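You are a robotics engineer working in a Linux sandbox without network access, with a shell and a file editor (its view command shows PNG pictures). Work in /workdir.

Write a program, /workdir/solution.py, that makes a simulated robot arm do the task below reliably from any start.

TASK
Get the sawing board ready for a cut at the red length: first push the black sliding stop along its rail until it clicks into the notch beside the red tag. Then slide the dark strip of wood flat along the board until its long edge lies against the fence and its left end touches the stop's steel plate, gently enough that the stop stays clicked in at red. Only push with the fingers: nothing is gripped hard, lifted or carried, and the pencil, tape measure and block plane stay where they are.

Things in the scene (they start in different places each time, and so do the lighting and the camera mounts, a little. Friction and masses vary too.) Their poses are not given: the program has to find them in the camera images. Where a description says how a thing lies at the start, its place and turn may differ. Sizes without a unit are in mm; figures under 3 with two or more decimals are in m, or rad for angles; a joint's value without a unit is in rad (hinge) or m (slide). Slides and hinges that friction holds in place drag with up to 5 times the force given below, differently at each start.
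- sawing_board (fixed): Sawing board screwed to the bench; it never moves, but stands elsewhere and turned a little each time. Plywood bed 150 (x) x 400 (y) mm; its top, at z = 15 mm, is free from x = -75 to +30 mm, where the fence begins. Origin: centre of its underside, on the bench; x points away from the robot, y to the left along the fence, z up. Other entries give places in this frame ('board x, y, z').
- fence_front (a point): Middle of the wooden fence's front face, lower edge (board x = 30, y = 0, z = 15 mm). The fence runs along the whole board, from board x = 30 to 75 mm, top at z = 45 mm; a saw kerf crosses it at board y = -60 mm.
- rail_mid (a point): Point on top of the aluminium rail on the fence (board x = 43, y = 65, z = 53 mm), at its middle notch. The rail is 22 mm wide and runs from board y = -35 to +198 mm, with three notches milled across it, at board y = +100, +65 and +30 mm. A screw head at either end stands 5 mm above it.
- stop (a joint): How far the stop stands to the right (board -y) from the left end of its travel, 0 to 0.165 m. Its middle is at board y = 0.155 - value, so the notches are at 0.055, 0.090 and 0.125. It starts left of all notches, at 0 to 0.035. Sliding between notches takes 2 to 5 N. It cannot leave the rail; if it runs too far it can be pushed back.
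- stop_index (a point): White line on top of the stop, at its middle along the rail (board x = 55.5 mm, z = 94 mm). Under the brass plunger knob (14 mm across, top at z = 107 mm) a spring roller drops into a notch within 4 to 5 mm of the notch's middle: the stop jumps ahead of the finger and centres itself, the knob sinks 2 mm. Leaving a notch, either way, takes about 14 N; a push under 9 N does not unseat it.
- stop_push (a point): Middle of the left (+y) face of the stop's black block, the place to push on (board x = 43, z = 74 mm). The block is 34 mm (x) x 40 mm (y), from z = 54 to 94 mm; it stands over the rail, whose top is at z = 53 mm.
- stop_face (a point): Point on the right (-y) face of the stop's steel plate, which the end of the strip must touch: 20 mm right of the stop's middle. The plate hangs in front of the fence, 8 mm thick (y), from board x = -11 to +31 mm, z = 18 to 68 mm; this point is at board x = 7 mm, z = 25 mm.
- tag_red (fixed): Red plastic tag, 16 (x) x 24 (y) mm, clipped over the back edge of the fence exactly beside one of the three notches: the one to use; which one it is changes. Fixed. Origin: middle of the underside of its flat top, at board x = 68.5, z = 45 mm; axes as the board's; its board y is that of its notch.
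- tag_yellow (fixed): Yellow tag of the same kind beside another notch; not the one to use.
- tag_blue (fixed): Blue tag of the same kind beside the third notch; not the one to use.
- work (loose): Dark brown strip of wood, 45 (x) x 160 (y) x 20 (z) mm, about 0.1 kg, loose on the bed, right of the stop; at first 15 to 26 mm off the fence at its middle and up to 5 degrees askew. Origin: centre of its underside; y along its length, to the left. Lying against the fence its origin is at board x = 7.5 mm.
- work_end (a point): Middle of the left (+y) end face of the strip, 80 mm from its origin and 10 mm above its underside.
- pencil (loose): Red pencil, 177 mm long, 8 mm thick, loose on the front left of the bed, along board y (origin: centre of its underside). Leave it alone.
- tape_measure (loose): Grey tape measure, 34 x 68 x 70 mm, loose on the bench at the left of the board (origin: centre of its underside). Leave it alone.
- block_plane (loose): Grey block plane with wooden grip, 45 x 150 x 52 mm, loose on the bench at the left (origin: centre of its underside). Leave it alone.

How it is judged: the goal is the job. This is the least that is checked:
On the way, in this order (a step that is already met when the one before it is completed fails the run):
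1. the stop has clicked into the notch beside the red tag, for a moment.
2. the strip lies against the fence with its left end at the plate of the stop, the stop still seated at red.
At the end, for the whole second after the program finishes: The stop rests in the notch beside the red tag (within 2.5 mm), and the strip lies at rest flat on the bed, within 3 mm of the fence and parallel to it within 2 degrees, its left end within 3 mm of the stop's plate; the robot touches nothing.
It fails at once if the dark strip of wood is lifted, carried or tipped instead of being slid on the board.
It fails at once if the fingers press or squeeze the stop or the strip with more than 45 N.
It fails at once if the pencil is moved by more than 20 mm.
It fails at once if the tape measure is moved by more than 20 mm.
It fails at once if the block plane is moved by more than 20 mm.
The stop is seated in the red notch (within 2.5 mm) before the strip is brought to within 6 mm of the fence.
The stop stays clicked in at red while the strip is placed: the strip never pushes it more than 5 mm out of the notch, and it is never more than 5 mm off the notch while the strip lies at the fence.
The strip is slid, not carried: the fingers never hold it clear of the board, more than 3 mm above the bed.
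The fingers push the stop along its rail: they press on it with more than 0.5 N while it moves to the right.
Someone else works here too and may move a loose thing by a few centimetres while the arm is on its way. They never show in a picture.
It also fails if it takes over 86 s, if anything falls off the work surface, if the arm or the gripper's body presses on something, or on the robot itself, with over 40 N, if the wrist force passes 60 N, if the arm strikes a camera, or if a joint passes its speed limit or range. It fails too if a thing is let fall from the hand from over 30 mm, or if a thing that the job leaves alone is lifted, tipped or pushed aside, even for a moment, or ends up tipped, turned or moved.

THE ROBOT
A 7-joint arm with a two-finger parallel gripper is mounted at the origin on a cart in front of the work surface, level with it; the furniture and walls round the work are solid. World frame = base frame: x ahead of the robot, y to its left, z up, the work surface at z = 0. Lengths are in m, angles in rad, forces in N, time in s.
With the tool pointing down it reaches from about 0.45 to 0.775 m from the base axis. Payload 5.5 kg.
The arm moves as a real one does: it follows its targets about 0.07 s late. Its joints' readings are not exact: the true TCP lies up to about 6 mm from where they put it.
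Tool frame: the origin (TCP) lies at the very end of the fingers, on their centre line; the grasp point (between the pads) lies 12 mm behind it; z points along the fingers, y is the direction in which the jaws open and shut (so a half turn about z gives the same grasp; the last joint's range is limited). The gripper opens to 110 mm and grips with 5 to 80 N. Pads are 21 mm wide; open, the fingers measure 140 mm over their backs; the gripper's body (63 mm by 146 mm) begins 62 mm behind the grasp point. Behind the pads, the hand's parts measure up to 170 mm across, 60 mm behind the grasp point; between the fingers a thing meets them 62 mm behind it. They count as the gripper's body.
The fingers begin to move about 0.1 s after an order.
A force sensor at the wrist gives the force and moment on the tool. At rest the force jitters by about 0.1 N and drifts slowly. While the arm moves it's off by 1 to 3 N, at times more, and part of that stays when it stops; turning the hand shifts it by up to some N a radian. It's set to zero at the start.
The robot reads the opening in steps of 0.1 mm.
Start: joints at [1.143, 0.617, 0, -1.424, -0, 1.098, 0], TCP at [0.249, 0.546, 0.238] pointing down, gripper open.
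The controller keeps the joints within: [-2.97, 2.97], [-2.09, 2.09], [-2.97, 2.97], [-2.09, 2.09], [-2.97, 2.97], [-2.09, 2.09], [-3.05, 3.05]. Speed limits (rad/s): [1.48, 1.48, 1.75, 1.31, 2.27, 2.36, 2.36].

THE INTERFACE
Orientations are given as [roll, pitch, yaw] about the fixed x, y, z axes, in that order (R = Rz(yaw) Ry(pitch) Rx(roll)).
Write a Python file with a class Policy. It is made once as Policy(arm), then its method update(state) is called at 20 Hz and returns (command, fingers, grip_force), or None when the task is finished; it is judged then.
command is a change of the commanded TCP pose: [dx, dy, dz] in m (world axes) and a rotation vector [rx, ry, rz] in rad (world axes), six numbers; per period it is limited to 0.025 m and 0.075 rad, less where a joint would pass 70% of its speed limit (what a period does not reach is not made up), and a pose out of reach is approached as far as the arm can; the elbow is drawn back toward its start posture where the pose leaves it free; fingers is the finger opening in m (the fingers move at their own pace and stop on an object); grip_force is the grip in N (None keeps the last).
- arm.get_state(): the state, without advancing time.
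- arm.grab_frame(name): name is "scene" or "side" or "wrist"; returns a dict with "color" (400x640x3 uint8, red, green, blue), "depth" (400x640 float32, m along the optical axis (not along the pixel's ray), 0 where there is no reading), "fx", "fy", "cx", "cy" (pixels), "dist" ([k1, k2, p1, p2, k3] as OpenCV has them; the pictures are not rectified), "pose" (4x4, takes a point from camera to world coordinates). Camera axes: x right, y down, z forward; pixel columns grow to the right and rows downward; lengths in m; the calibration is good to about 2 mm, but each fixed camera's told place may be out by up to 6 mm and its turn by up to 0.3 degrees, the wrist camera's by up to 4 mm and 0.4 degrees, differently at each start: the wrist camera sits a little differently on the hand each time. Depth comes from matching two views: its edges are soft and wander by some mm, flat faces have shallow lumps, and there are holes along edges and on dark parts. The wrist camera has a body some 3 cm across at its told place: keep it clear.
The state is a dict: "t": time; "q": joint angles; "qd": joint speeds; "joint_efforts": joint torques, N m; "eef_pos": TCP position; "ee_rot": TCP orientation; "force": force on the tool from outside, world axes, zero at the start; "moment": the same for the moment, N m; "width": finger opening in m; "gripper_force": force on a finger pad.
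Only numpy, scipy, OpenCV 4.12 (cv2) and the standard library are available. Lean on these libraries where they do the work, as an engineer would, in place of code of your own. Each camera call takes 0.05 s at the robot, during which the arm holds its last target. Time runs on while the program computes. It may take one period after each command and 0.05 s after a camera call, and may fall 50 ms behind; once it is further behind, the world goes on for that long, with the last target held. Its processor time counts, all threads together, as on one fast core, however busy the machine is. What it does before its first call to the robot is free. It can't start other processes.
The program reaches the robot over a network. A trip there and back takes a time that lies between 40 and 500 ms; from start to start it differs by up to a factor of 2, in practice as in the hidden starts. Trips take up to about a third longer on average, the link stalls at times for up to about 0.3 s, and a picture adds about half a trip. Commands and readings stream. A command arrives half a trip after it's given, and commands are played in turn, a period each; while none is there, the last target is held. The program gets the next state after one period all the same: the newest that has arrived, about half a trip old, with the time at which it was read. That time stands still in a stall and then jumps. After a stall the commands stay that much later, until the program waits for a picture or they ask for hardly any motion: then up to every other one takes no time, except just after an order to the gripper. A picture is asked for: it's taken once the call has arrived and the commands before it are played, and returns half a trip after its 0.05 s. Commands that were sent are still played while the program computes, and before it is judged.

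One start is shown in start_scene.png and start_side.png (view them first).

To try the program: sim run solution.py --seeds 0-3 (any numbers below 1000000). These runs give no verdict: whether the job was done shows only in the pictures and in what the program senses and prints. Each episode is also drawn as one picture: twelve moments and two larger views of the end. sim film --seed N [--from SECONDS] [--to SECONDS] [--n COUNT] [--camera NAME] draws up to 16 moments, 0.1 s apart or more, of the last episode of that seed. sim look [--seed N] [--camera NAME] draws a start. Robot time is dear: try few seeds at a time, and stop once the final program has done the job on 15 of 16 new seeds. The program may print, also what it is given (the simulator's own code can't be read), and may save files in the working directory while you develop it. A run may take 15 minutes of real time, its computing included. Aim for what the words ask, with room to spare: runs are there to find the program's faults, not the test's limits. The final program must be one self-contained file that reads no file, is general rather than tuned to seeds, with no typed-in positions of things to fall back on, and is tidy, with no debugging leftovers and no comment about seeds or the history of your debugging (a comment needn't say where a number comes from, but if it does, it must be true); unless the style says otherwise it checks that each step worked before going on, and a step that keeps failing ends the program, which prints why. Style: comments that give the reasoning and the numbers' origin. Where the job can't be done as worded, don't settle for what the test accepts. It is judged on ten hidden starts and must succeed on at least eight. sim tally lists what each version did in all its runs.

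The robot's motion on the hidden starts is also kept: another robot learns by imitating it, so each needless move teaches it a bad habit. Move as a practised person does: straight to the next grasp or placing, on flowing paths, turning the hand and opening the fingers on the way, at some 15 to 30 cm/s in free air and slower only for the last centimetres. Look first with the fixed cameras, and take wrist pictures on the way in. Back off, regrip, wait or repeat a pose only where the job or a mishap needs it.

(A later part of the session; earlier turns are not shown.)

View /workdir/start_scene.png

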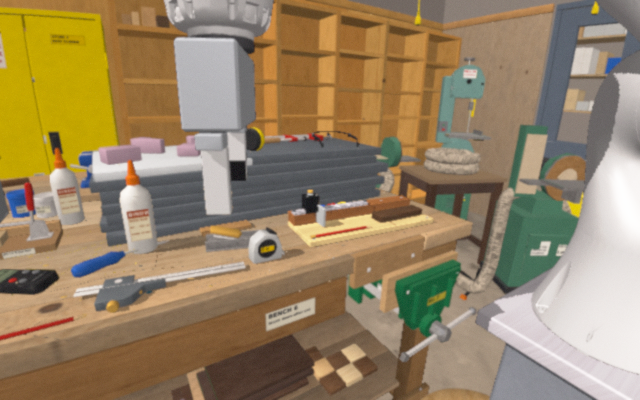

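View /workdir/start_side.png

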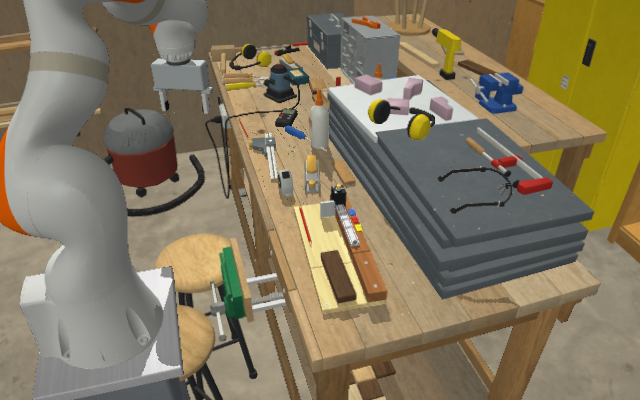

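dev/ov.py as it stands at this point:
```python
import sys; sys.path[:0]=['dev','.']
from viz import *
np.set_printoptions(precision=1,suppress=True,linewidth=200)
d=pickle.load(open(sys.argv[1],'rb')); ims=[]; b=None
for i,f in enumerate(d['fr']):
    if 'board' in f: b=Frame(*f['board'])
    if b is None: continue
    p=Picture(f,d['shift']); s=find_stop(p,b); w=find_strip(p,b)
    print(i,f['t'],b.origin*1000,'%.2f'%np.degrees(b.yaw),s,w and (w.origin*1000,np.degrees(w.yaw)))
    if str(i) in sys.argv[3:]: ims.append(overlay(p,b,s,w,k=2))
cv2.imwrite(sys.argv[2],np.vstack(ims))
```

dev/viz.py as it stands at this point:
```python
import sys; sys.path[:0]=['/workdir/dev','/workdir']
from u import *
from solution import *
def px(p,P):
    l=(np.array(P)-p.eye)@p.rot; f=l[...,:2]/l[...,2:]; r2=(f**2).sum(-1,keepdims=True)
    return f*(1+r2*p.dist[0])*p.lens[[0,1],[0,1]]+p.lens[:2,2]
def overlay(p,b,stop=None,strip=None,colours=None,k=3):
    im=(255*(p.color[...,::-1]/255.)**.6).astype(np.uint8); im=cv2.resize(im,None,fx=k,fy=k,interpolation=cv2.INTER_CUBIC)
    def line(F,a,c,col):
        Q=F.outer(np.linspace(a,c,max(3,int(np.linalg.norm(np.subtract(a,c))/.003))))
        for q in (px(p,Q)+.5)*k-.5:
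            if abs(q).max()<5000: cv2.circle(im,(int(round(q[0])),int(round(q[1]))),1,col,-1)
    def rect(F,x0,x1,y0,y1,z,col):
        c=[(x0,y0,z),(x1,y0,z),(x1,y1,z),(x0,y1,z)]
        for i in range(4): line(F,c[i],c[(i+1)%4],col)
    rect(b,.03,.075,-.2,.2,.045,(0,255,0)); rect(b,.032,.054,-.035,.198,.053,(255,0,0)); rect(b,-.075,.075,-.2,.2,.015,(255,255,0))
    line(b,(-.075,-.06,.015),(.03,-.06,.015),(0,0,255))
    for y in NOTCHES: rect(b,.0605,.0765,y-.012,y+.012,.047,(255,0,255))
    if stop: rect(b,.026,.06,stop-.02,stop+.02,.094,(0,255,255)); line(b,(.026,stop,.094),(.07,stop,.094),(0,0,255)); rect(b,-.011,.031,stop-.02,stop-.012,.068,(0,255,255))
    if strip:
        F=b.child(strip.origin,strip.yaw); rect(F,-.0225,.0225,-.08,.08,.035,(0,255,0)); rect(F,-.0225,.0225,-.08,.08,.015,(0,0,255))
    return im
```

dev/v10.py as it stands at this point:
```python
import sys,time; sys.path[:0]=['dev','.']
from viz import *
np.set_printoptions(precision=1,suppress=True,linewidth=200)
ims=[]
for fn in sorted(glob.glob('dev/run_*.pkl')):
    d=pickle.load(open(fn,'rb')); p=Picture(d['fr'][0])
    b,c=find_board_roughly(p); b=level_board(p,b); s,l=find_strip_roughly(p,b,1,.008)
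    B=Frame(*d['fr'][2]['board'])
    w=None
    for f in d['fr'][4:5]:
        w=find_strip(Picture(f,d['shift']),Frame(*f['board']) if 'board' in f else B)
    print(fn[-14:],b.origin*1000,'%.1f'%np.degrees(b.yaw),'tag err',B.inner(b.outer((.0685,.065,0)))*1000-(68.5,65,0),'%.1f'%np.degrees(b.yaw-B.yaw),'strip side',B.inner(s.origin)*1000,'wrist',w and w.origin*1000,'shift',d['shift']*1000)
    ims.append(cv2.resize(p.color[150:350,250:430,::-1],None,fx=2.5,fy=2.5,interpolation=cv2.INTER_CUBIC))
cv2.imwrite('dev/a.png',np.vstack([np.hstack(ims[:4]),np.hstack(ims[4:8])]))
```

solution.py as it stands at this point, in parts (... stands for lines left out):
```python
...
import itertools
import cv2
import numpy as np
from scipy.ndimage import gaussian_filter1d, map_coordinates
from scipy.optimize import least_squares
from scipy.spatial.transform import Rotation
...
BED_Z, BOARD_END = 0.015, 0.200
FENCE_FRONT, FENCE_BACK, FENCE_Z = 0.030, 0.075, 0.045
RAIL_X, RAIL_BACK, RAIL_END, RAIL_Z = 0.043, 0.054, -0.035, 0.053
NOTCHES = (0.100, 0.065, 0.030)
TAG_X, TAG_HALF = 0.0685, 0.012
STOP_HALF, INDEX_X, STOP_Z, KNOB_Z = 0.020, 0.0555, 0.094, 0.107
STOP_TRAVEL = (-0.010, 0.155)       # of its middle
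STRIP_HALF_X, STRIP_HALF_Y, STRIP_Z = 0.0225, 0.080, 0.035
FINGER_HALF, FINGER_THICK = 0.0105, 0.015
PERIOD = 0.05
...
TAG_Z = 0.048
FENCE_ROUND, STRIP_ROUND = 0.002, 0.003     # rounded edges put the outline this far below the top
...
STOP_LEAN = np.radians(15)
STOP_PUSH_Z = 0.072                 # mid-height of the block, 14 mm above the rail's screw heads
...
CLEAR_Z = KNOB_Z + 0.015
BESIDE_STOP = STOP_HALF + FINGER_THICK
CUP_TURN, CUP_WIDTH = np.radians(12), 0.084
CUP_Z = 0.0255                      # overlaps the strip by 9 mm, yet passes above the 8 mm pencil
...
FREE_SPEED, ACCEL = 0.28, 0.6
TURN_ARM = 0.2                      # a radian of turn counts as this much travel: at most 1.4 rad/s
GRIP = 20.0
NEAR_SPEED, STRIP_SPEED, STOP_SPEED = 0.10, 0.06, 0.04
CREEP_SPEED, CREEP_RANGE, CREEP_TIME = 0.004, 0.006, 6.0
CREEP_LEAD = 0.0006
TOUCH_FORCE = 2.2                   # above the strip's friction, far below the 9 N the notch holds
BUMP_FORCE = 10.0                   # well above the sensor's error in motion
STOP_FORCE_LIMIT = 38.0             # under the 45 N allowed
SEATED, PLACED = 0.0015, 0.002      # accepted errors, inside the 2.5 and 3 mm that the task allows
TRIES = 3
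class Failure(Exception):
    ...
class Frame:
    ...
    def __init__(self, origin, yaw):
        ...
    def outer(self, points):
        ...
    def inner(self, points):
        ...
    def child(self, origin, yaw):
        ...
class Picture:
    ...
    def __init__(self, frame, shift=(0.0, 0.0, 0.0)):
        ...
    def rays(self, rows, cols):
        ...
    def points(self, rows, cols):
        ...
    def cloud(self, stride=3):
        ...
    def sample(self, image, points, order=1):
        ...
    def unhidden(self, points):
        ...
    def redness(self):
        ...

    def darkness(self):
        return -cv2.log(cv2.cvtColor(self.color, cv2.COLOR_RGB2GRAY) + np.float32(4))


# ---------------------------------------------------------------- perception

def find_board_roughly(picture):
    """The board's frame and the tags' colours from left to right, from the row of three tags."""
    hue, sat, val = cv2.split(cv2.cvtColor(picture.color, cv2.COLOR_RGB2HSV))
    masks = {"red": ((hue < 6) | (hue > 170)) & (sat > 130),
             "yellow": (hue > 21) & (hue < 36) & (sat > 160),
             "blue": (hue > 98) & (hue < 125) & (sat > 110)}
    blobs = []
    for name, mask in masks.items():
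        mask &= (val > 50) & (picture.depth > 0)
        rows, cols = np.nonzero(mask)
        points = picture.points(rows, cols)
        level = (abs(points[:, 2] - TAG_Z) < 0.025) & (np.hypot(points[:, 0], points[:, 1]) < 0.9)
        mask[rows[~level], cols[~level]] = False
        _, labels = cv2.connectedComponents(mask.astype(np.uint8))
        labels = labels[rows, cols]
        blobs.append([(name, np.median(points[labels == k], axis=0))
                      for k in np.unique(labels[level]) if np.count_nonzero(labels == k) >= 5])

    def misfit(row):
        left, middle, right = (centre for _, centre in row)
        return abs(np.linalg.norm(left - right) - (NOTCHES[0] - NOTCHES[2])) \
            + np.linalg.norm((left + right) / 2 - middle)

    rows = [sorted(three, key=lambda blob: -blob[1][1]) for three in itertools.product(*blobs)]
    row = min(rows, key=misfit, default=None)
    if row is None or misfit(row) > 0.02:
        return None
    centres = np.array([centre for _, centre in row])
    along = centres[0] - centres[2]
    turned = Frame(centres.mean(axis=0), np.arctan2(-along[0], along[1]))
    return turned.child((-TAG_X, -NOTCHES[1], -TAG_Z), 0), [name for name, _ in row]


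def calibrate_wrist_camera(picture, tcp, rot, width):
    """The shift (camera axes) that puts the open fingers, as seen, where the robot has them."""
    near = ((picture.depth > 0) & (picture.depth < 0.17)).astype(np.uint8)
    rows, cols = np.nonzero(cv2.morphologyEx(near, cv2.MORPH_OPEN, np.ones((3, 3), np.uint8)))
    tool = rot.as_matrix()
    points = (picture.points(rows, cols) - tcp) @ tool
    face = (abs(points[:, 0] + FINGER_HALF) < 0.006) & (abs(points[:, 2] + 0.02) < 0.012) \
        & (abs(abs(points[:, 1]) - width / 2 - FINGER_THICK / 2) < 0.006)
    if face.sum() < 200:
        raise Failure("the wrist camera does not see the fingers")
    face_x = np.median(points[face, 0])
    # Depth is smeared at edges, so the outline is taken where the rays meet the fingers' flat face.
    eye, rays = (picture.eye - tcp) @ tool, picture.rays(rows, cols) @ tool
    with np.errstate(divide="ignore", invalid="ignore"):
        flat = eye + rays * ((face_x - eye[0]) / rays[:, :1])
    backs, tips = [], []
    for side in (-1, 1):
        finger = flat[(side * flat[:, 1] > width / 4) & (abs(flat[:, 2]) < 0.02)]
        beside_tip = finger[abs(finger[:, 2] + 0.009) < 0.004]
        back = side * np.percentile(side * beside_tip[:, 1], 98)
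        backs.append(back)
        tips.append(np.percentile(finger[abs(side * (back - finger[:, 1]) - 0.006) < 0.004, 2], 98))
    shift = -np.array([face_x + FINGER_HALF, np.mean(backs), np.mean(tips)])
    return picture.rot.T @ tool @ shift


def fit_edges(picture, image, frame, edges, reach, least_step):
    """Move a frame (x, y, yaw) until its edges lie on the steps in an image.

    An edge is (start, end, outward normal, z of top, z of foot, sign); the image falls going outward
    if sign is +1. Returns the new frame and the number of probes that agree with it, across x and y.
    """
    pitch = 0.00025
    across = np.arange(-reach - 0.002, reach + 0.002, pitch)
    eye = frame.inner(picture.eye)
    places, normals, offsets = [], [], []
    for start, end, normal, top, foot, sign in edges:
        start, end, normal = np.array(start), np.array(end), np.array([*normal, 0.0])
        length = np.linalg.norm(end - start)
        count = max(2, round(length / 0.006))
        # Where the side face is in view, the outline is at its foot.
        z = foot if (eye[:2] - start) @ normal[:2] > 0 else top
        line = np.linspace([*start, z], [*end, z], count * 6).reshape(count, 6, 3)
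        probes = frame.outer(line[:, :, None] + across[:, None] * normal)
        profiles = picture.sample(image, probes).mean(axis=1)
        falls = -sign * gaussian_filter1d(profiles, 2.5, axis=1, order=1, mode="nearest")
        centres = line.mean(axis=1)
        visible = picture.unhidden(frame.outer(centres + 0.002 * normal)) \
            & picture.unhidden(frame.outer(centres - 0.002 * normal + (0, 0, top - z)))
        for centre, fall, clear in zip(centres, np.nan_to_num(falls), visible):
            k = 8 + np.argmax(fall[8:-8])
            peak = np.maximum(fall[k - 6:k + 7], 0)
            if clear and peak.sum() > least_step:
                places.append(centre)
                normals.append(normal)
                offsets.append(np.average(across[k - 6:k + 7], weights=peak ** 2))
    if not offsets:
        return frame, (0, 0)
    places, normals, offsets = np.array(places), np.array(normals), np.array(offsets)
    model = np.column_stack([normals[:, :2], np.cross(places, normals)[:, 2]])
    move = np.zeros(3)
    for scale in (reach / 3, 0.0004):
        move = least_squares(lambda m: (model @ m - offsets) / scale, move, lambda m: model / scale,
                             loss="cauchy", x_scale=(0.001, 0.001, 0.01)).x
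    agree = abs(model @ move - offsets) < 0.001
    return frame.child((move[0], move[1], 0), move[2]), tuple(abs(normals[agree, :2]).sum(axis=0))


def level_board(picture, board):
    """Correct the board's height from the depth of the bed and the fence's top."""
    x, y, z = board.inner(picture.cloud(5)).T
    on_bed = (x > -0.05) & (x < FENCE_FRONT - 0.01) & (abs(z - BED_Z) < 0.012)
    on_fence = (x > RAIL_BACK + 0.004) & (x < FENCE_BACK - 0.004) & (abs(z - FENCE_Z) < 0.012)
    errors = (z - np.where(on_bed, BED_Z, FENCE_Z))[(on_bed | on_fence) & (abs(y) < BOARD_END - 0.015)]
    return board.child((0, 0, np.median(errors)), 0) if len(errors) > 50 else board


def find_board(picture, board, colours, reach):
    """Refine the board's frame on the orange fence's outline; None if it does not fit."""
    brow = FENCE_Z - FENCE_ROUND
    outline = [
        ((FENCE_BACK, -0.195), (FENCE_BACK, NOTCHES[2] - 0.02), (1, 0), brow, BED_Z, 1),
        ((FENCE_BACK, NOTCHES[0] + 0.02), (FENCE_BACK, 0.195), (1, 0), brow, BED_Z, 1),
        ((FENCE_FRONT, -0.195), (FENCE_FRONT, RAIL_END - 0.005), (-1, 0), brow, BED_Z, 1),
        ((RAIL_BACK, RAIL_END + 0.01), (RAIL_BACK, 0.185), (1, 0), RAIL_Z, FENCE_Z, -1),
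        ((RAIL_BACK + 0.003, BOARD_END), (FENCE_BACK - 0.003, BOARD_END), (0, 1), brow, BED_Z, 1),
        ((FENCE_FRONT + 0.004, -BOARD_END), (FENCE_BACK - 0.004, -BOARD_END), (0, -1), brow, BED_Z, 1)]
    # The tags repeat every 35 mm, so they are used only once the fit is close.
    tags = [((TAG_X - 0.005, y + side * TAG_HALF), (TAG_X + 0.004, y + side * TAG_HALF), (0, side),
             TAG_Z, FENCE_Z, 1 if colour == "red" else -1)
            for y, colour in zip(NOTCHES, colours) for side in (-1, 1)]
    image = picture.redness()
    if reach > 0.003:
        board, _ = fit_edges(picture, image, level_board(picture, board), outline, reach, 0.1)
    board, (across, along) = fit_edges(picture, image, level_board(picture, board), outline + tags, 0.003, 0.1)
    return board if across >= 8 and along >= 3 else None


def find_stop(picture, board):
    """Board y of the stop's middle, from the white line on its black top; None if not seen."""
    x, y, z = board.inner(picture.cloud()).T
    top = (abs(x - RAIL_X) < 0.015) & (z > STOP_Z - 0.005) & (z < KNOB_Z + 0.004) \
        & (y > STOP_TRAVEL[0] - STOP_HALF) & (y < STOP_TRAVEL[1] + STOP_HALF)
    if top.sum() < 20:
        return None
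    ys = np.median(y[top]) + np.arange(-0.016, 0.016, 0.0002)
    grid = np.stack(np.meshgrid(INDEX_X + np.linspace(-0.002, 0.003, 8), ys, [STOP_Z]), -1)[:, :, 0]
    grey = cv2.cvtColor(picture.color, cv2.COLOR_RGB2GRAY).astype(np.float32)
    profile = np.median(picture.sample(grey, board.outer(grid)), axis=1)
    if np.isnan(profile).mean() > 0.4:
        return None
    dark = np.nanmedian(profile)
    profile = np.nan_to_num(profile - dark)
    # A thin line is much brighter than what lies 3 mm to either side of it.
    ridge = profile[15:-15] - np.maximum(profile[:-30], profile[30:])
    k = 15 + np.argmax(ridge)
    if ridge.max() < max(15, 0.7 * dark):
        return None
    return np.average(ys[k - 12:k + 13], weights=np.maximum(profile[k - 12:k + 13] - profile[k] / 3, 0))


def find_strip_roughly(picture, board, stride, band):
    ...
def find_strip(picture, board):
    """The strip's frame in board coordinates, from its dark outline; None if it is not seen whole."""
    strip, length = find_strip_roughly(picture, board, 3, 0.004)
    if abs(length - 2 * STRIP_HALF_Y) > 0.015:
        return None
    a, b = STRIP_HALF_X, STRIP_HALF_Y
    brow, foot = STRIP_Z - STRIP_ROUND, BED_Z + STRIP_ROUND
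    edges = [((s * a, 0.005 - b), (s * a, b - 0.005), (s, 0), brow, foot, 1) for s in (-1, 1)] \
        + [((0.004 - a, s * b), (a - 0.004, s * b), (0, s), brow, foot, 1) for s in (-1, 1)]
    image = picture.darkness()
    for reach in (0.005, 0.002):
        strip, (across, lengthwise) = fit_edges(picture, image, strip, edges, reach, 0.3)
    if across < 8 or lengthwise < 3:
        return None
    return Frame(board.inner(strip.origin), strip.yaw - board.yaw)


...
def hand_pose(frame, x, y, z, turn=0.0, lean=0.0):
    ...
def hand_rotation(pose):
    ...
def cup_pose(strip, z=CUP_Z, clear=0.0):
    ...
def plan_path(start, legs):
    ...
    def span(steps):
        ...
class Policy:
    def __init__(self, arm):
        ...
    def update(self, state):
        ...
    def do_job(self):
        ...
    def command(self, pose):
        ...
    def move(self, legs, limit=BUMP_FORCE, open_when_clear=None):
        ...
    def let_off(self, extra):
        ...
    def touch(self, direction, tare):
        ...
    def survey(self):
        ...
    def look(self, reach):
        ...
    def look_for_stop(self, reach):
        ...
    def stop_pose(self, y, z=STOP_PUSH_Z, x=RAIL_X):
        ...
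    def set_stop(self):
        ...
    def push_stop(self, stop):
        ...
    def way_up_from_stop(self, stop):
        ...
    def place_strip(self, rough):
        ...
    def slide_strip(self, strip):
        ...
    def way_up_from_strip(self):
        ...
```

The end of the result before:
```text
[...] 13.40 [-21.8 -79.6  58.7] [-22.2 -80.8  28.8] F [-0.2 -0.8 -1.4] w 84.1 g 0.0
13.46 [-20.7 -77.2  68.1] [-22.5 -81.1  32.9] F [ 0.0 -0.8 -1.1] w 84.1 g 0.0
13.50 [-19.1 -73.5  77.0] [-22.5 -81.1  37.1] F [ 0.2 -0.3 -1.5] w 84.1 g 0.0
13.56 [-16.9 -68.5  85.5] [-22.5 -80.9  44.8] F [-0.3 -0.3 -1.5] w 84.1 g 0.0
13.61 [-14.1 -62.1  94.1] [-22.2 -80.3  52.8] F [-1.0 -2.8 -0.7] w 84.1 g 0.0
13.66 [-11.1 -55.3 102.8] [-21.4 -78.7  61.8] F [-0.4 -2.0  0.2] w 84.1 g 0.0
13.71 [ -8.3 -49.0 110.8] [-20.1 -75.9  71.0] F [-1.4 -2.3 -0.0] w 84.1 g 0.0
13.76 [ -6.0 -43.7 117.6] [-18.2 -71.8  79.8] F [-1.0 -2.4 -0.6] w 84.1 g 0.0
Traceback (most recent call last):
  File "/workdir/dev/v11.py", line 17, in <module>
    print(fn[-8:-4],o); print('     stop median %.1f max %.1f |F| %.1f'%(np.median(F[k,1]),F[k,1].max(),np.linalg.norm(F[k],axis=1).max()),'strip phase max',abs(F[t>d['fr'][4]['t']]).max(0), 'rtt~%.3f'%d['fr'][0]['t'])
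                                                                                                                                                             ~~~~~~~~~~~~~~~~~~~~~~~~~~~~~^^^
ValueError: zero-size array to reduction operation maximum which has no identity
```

```bash
cd /workdir; python3 dev/ov.py dev/run_1799218535_1336.pkl dev/a.png 2 4
```

View /workdir/dev/a.png

```text
2 2.9833 [574.6 122.8   1.4] 0.11 0.13257175812963323 None
3 6.1 [563.  127.3   1.1] -3.75 0.06523970018272346 None
4 8.2583 [560.8 127.3   0.7] -4.14 None (array([-18.5, -94.6,   0. ]), np.float64(0.1317268606897471))
5 14.35 [560.9 127.8   0.8] -4.09 0.0649176508227213 (array([  7.9, -35.1,   0. ]), np.float64(-0.07768051128451221))
```

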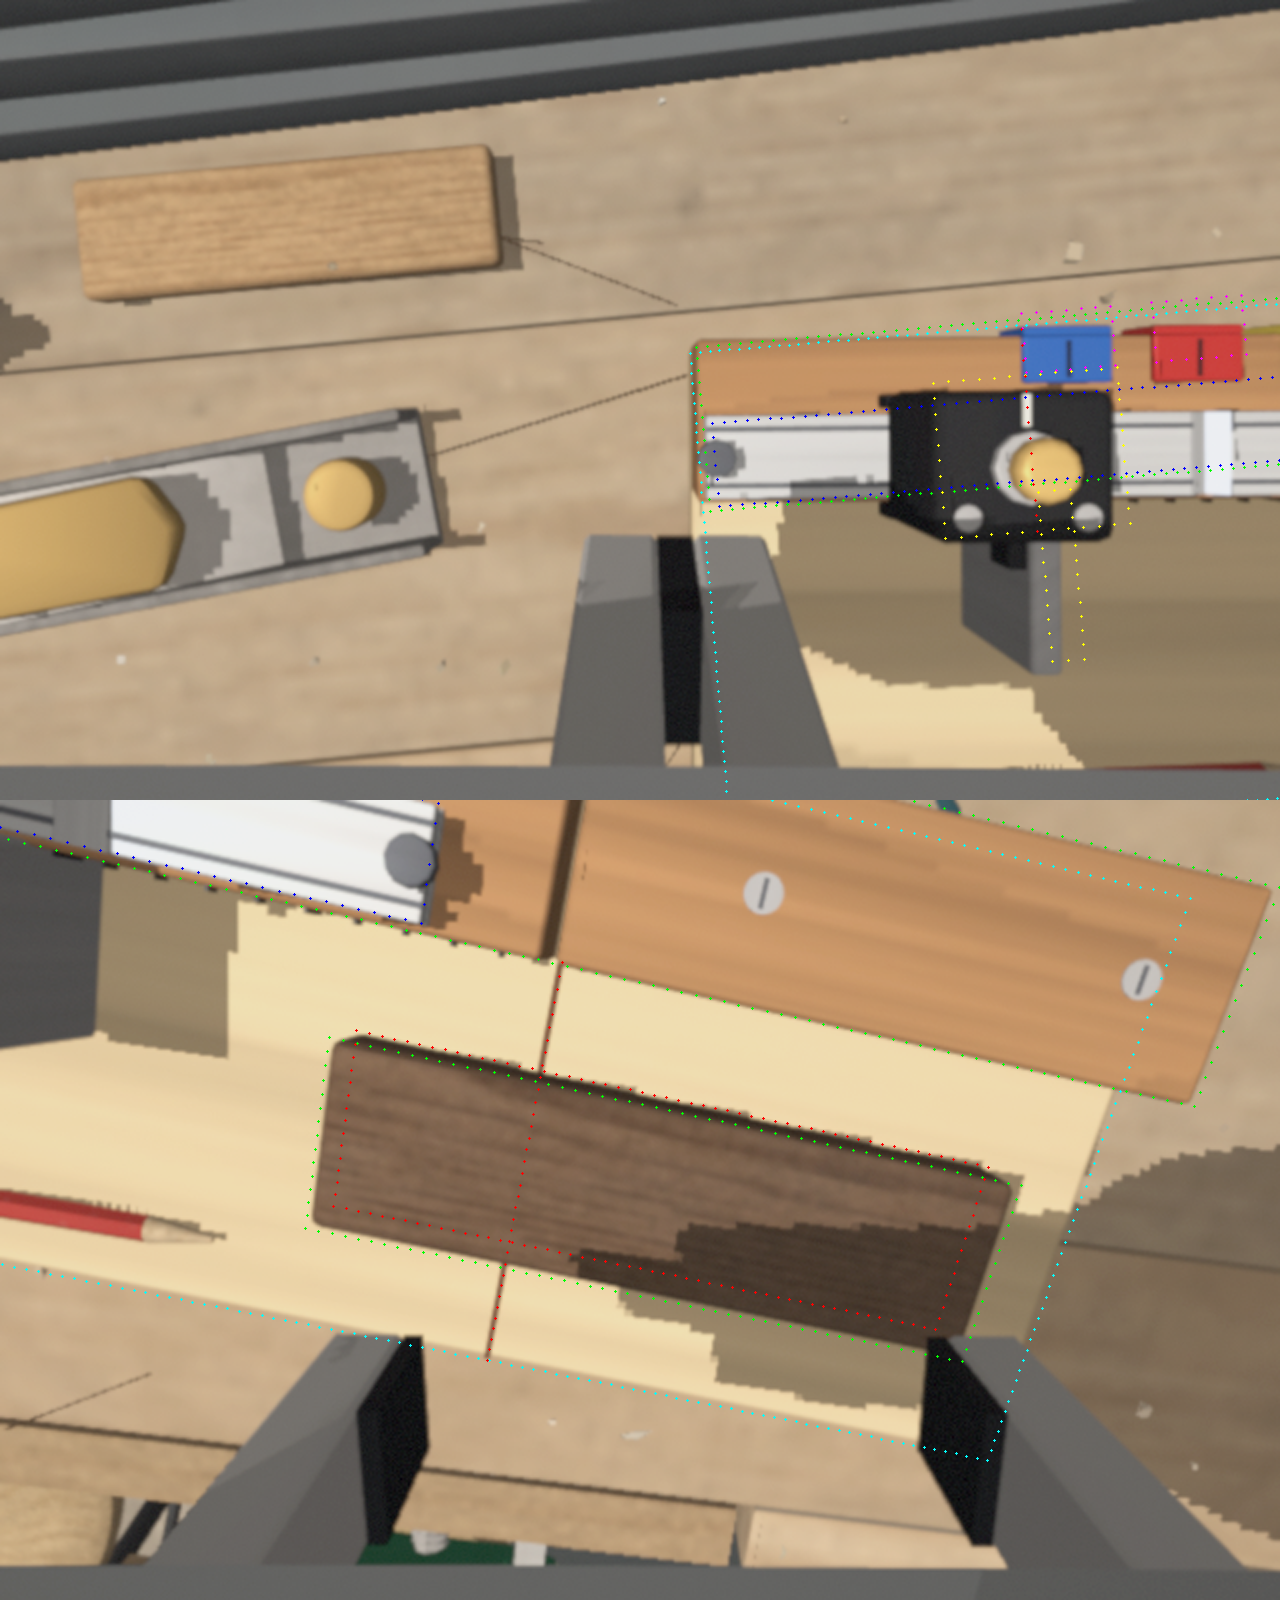

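```bash
cd /workdir; python3 - <<'E'
s=open('solution.py').read()
a=s.index("def find_board_roughly"); b=s.index("def calibrate_wrist_camera")
s=s[:a]+'''def find_tags(picture):
    """For each tag colour, the centres of all whole patches of it at about the tags' height."""
    hue, sat, val = cv2.split(cv2.cvtColor(picture.color, cv2.COLOR_RGB2HSV))
    masks = {"red": ((hue < 7) | (hue > 168)) & (sat > 130),
             "yellow": (hue > 20) & (hue < 42) & (sat > 145),
             "blue": (hue > 95) & (hue < 128) & (sat > 110)}
    tags = {}
    for colour, mask in masks.items():
        rows, cols = np.nonzero(mask & (val > 30) & (picture.depth > 0))
        points = picture.points(rows, cols) if len(rows) else np.zeros((0, 3))
        # Only what lies within the arm's reach counts.
        keep = (abs(points[:, 2] - TAG_Z) < 0.022) & (np.hypot(points[:, 0], points[:, 1]) < 0.9)
        rows, cols, points = rows[keep], cols[keep], points[keep]
        patches = np.zeros(mask.shape, np.uint8)
        patches[rows, cols] = 1
        _, labels, stats, _ = cv2.connectedComponentsWithStats(patches)
        labels, tags[colour] = labels[rows, cols], []
        for k in np.nonzero(stats[1:, cv2.CC_STAT_AREA] >= 5)[0] + 1:
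            left, _, width, _, area = stats[k]
            centre = np.median(points[labels == k], axis=0)
            size = area * (np.linalg.norm(centre - picture.eye) / picture.lens[0, 0]) ** 2
            if size > 4e-5 and left > 0 and left + width < mask.shape[1]:     # a tenth of a tag
                tags[colour].append(centre)
    return tags


def find_board_roughly(picture):
    """The board's frame and the tags' colours from left to right; None if there is no row of tags."""
    def misfit(row):
        left, middle, right = (centre for _, centre in row)
        return abs(np.linalg.norm(left - right) - (NOTCHES[0] - NOTCHES[2])) \\
            + np.linalg.norm((left + right) / 2 - middle)

    tags = find_tags(picture)
    rows = [sorted(zip(tags, three), key=lambda tag: -tag[1][1]) for three in itertools.product(*tags.values())]
    row = min(rows, key=misfit, default=None)
    if row is None or misfit(row) > 0.025:
        return None
    centres = np.array([centre for _, centre in row])
    middle, along = centres.mean(axis=0), centres[0] - centres[2]
    cloud = picture.cloud(2)
    # The row of tags is short; the whole length of the fence's top gives the direction better.
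    for margin in (0.05, 0.03, 0.03):
        board = Frame(middle, np.arctan(-along[0] / along[1])).child((-TAG_X, -NOTCHES[1], -TAG_Z), 0)
        x, y, z = board.inner(cloud).T
        top = (abs(x - (FENCE_FRONT + FENCE_BACK) / 2) < margin) & (y > -BOARD_END) & (y < NOTCHES[0]) \\
            & (abs(z - FENCE_Z - 0.006) < 0.011)
        if top.sum() < 30:
            return None
        along = cv2.fitLine(cloud[top, :2].astype(np.float32), cv2.DIST_L2, 0, 1e-4, 1e-3)[:2, 0]
    return board, [colour for colour, _ in row]


def centre_on_tags(picture, board, colours):
    """Shift the board's frame onto those of its tags that are in view."""
    tags, shifts = find_tags(picture), []
    for colour, y in zip(colours, NOTCHES):
        errors = [board.inner(centre) - (TAG_X, y, TAG_Z) for centre in tags[colour]]
        error = min(errors, key=np.linalg.norm, default=None)
        if error is not None and np.linalg.norm(error) < 0.04:
            shifts.append(error)
    return board.child(np.mean(shifts, axis=0), 0) if shifts else board


'''+s[b:]

a=s.index("def fit_edges"); b=s.index("def level_board")
s=s[:a]+'''def fit_edges(picture, image, frame, edges, reach, least_step):
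    """Move a frame (x, y, yaw) by up to about reach, until its edges lie on the steps in an image.

    An edge is (start, end, outward normal, z of top, z of foot, sign); going outward the image falls
    if sign is +1. Each edge is probed every 6 mm. Returns the new frame and whether enough of the
    probes in view agree with it, both across and along.
    """
    across = np.arange(-reach - 0.002, reach + 0.002, 0.00025)
    eye = frame.inner(picture.eye)
    places, normals, offsets, in_view = [], [], [], np.zeros(2)
    for start, end, normal, top, foot, sign in edges:
        start, end, normal = np.array(start), np.array(end), np.array([*normal, 0.0])
        count = max(2, round(np.linalg.norm(end - start) / 0.006))
        # Where the side face is in view, the outline is at its foot.
        z = foot if (eye[:2] - start) @ normal[:2] > 0 else top
        line = np.linspace([*start, z], [*end, z], count * 6).reshape(count, 6, 3)
        profiles = picture.sample(image, frame.outer(line[:, :, None] + across[:, None] * normal)).mean(axis=1)
        falls = -sign * gaussian_filter1d(profiles, 2.5, axis=1, order=1, mode="nearest")
        centres = line.mean(axis=1)
        visible = np.isfinite(falls).all(axis=1) & picture.unhidden(frame.outer(centres + 0.002 * normal)) \\
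            & picture.unhidden(frame.outer(centres - 0.002 * normal + (0, 0, top - z)))
        in_view += abs(normal[:2]) * visible.sum()
        for centre, fall in zip(centres[visible], falls[visible]):
            k = 8 + np.argmax(fall[8:-8])
            peak = np.maximum(fall[k - 6:k + 7], 0)
            if peak.sum() > least_step:
                places.append(centre)
                normals.append(normal)
                offsets.append(np.average(across[k - 6:k + 7], weights=peak ** 2))
    if not offsets:
        return frame, False
    places, normals, offsets = np.array(places), np.array(normals), np.array(offsets)
    model = np.column_stack([normals[:, :2], np.cross(places, normals)[:, 2]])
    move = np.zeros(3)
    for scale in (reach / 2, 0.0005):     # probes misled by a shadow count for less and less
        move = least_squares(lambda m: (model @ m - offsets) / scale, move, lambda m: model / scale,
                             loss="cauchy", x_scale=(0.001, 0.001, 0.01)).x
    agree = abs(normals[abs(model @ move - offsets) < 0.0012, :2]).sum(axis=0)
    good = (agree >= (8, 2)).all() and (agree >= 0.4 * in_view).all()
    if DEBUG is not None: DEBUG.append((agree, in_view))
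    return frame.child((move[0], move[1], 0), move[2]), good


'''+s[b:]
s=s.replace("TRIES = 3","TRIES = 3\nDEBUG = None")
a=s.index("def find_board("); b=s.index("def find_stop")
s=s[:a]+'''def find_board(picture, board, colours):
    """Refine the board's frame on the orange fence's outline, rail and tags; None if it does not fit."""
    brow = FENCE_Z - FENCE_ROUND
    edges = [
        ((FENCE_BACK, -0.195), (FENCE_BACK, NOTCHES[2] - 0.02), (1, 0), brow, BED_Z, 1),
        ((FENCE_BACK, NOTCHES[0] + 0.02), (FENCE_BACK, 0.195), (1, 0), brow, BED_Z, 1),
        ((FENCE_FRONT, -0.195), (FENCE_FRONT, RAIL_END - 0.005), (-1, 0), brow, BED_Z, 1),
        ((RAIL_BACK + 0.003, BOARD_END), (FENCE_BACK - 0.003, BOARD_END), (0, 1), brow, BED_Z, 1),
        ((FENCE_FRONT + 0.004, -BOARD_END), (FENCE_BACK - 0.004, -BOARD_END), (0, -1), brow, BED_Z, 1),
        ((RAIL_BACK, RAIL_END + 0.01), (RAIL_BACK, 0.185), (1, 0), RAIL_Z, FENCE_Z, -1)]
    # The rail's right end, on either side of its screw.
    edges += [((RAIL_X + side * 0.006, RAIL_END), (RAIL_X + side * 0.010, RAIL_END), (0, -1), RAIL_Z, FENCE_Z, -1)
              for side in (-1, 1)]
    edges += [((TAG_X - 0.005, y + side * TAG_HALF), (TAG_X + 0.004, y + side * TAG_HALF), (0, side),
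               TAG_Z, FENCE_Z, 1 if colour == "red" else -1)
              for y, colour in zip(NOTCHES, colours) for side in (-1, 1)]
    image, board = picture.redness(), level_board(picture, board)
    for reach in (0.006, 0.0025):
        board, good = fit_edges(picture, image, board, edges, reach, 0.08)
    return board if good else None


'''+s[b:]
s=s.replace("""        strip, (across, lengthwise) = fit_edges(picture, image, strip, edges, reach, 0.3)
    if across < 8 or lengthwise < 3:
        return None
    return Frame(board.inner(strip.origin), strip.yaw - board.yaw)""","""        strip, good = fit_edges(picture, image, strip, edges, reach, 0.25)
    return Frame(board.inner(strip.origin), strip.yaw - board.yaw) if good else None""")
open('solution.py','w').write(s)
E
cat > dev/reg.py <<'E'
import sys,time; sys.path[:0]=['dev','.']
from viz import *
import solution
np.set_printoptions(precision=1,suppress=True,linewidth=250)
rng=np.random.default_rng(0)
for fn in sorted(glob.glob(sys.argv[1] if len(sys.argv)>1 else 'dev/run_*.pkl')):
    d=pickle.load(open(fn,'rb')); t=time.process_time(); p=Picture(d['fr'][0]); b0,c=find_board_roughly(p); b0=level_board(p,b0); s0,_=find_strip_roughly(p,b0,2,.008); t=time.process_time()-t
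    b=b0; print(fn[-14:],c,'t %.2f'%t,'strip',s0 and b0.inner(s0.origin)*1000)
    for i,f in enumerate(d['fr'][2:]):
        p=Picture(f,d['shift']); solution.DEBUG=[]; t=time.process_time()
        if i==0: b=centre_on_tags(p,b,c); bt=b
        n=find_board(p,b,c); t=time.process_time()-t; dbg=solution.DEBUG[-1]
        if n is None: print('   FAIL',dbg); continue
        b=n; s=find_stop(p,b); solution.DEBUG=[]; w=find_strip(p,b); wd=solution.DEBUG[-1:]
        o=''
        if i==0:
            bad=0;fail=0
            for k in range(12):
                q=Frame(b.outer((TAG_X,.065,0))+rng.uniform(-1,1,3)*(.018,.022,.008),b.yaw+rng.uniform(-.035,.035)).child((-TAG_X,-.065,0),0)
                r=find_board(p,centre_on_tags(p,q,c),c)
                if r is None: fail+=1
                elif np.linalg.norm(b.inner(r.outer((.05,.12,0)))-(.05,.12,0))>.0007: bad+=1
            o='side yaw err %.1f tagshift err %s perturbed: fail %d wrong %d'%(np.degrees(b0.yaw-b.yaw),(b.inner(bt.outer((TAG_X,.08,0)))-(TAG_X,.08,0))*1000,fail,bad)
        print('  ',i,b.origin*1000,'%.2f'%np.degrees(b.yaw),*dbg,'stop',s and round(s*1000,2),'strip',w and (w.origin[:2]*1000,round(float(np.degrees(w.yaw)),2)),*(wd[0] if wd else ()),'%.2fs'%t,o)
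E
python3 dev/reg.py
```

```text
18361_1247.pkl ['yellow', 'red', 'blue'] t 0.04 strip [ -16.1 -110.3    0. ]
   0 [519.9  12.3   0.7] -4.55 [23.  8.] [23.  8.] stop 136.05 strip None 0.03s side yaw err -1.2 tagshift err [ 1.2  1.3 -0.1] perturbed: fail 0 wrong 0
   1 [518.8  11.7   1.2] -4.60 [38. 14.] [39. 14.] stop 65.63 strip None 0.02s 
   2 [516.   11.6   1.3] -4.76 [32.  9.] [32.  9.] stop None strip (array([ -14.8, -102.8]), -3.83) [50. 12.] [50. 12.] 0.02s 
   3 [516.7  11.6   1.3] -4.67 [71. 16.] [71. 16.] stop 65.16 strip (array([  7.8, -34.5]), -0.07) [25. 12.] [25. 12.] 0.02s 
18362_1249.pkl ['red', 'blue', 'yellow'] t 0.03 strip [ -29.  -116.2    0. ]
   0 [559.  117.6   2.4] 6.14 [28. 11.] [28. 12.] stop 147.93 strip None 0.03s side yaw err -1.3 tagshift err [ 1.2  1.  -0.1] perturbed: fail 0 wrong 0
   1 [558.4 117.    2.5] 6.06 [30. 12.] [30. 12.] stop 100.52 strip None 0.02s 
   2 [555.6 116.3   2.2] 5.97 [31.  9.] [31.  9.] stop None strip (array([ -26.5, -109.3]), -0.09) [50. 10.] [50. 10.] 0.02s 
   3 [556.7 116.8   2.3] 6.04 [71. 16.] [71. 16.] stop 100.04 strip (array([7.8, 0.4]), -0.09) [25. 11.] [25. 12.] 0.02s 
18530_1342.pkl ['red', 'blue', 'yellow'] t 0.03 strip [ -24.9 -102.5    0. ]
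   0 [614.6  63.6   1. ] -3.80 [27. 10.] [27. 12.] stop 122.79 strip None 0.03s side yaw err -1.0 tagshift err [1.3 1.3 0.2] perturbed: fail 0 wrong 0
   1 [613.6  63.8   1.4] -3.84 [33. 13.] [33. 14.] stop 88.48 strip None 0.02s 
   2 [613.7  63.8   1.5] -3.81 [33. 13.] [33. 14.] stop 87.99 strip None 0.02s 
   3 [613.6  63.8   1.4] -3.82 [33. 13.] [33. 14.] stop 87.97 strip None 0.02s 
18535_1336.pkl ['blue', 'red', 'yellow'] t 0.03 strip [ -19.3 -100.8    0. ]
   0 [562.4 128.1   1.4] -4.04 [25.  6.] [26. 10.] stop 131.7 strip None 0.03s side yaw err -0.6 tagshift err [1.2 1.5 0. ] perturbed: fail 0 wrong 4
   1 [561.9 128.2   1.1] -4.09 [34. 14.] [34. 14.] stop 64.75 strip None 0.02s 
   2 [560.8 127.5   0.7] -4.14 [34.  9.] [34.  9.] stop None strip (array([-18.5, -94.7]), 0.15) [49. 12.] [49. 12.] 0.02s 
   3 [560.9 127.7   0.8] -4.08 [69. 16.] [71. 16.] stop 65.03 strip (array([  7.9, -35. ]), -0.08) [25. 12.] [25. 12.] 0.02s 
18535_1338.pkl ['blue', 'yellow', 'red'] t 0.03 strip [ -38.3 -112.6    0. ]
   0 [591.1  87.9   1.2] 1.79 [25. 10.] [25. 10.] stop 131.96 strip None 0.03s side yaw err -0.3 tagshift err [1.4 0.9 0. ] perturbed: fail 0 wrong 0
   1 [590.   87.2   1.7] 1.78 [48. 16.] [49. 16.] stop 32.1 strip None 0.02s 
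   2 [590.   87.1   1.6] 1.79 [49. 16.] [50. 16.] stop 29.96 strip None 0.02s 
   3 [588.4  86.5   1.4] 1.65 [26.  5.] [26.  5.] stop None strip (array([ -35.6, -105.2]), 4.87) [50. 12.] [50. 12.] 0.02s 
   4 [588.2  86.8   1.5] 1.69 [70. 16.] [71. 19.] stop 30.6 strip (array([  7.6, -69.6]), 0.02) [25.  6.] [25. 12.] 0.02s 
18535_1341.pkl ['yellow', 'red', 'blue'] t 0.03 strip [ -12.7 -115.     0. ]
   0 [521.3  23.3   1.1] -1.83 [27. 12.] [27. 12.] stop 138.12 strip None 0.03s side yaw err -0.2 tagshift err [1.1 0.7 0.2] perturbed: fail 0 wrong 0
   1 [520.7  23.4   1.3] -1.90 [40. 14.] [40. 14.] stop 65.17 strip None 0.02s 
   2 [519.6  21.9   0.9] -1.98 [26.  8.] [26.  8.] stop None strip (array([ -11.4, -110.4]), -2.25) [50. 12.] [50. 12.] 0.02s 
   3 [519.8  22.7   1. ] -1.85 [66. 15.] [71. 15.] stop 65.5 strip (array([  7.6, -34.8]), -0.09) [25.  6.] [25. 12.] 0.02s 
18545_1370.pkl ['blue', 'red', 'yellow'] t 0.03 strip [ -16.9 -100.3    0. ]
   0 [508.1 139.9   0. ] -0.58 [26.  6.] [27. 10.] stop 147.25 strip None 0.03s side yaw err -0.5 tagshift err [1.3 0.3 0. ] perturbed: fail 0 wrong 0
   1 [507.2 139.5   0.7] -0.55 [38. 12.] [39. 14.] stop 66.9 strip None 0.02s 
   2 [507.2 139.5   0.6] -0.57 [39. 12.] [39. 14.] stop 64.95 strip None 0.02s 
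   3 [504.9 138.4   0.2] -0.56 [36. 10.] [36. 10.] stop None strip (array([-15.6, -94.6]), -3.92) [50. 10.] [50. 10.] 0.02s 
   4 [505.6 139.3   0.1] -0.61 [58. 13.] [68. 15.] stop 65.82 strip (array([  7.4, -35. ]), -0.03) [25.  6.] [26. 12.] 0.02s 
18546_1378.pkl ['blue', 'yellow', 'red'] t 0.03 strip [ -8.9 -52.1   0. ]
   0 [543.5  56.8   2.3] -2.04 [26.  6.] [26. 10.] stop 134.02 strip None 0.03s side yaw err -1.2 tagshift err [ 1.   1.3 -0.2] perturbed: fail 0 wrong 0
   1 [542.   56.8   1.9] -2.17 [49. 16.] [49. 16.] stop 30.52 strip None 0.02s 
   2 [540.2  56.5   1.5] -2.21 [40.  4.] [40.  4.] stop None strip (array([ -8.6, -69.7]), 0.01) [46. 12.] [46. 12.] 0.02s 
   3 [540.2  56.5   1.5] -2.23 [38.  4.] [38.  4.] stop None strip (array([ -8.6, -69.7]), 0.0) [46. 12.] [46. 12.] 0.03s 
   4 [540.2  56.5   1.5] -2.23 [38.  4.] [38.  4.] stop None strip (array([ -8.6, -69.7]), 0.0) [46. 12.] [46. 12.] 0.03s
```

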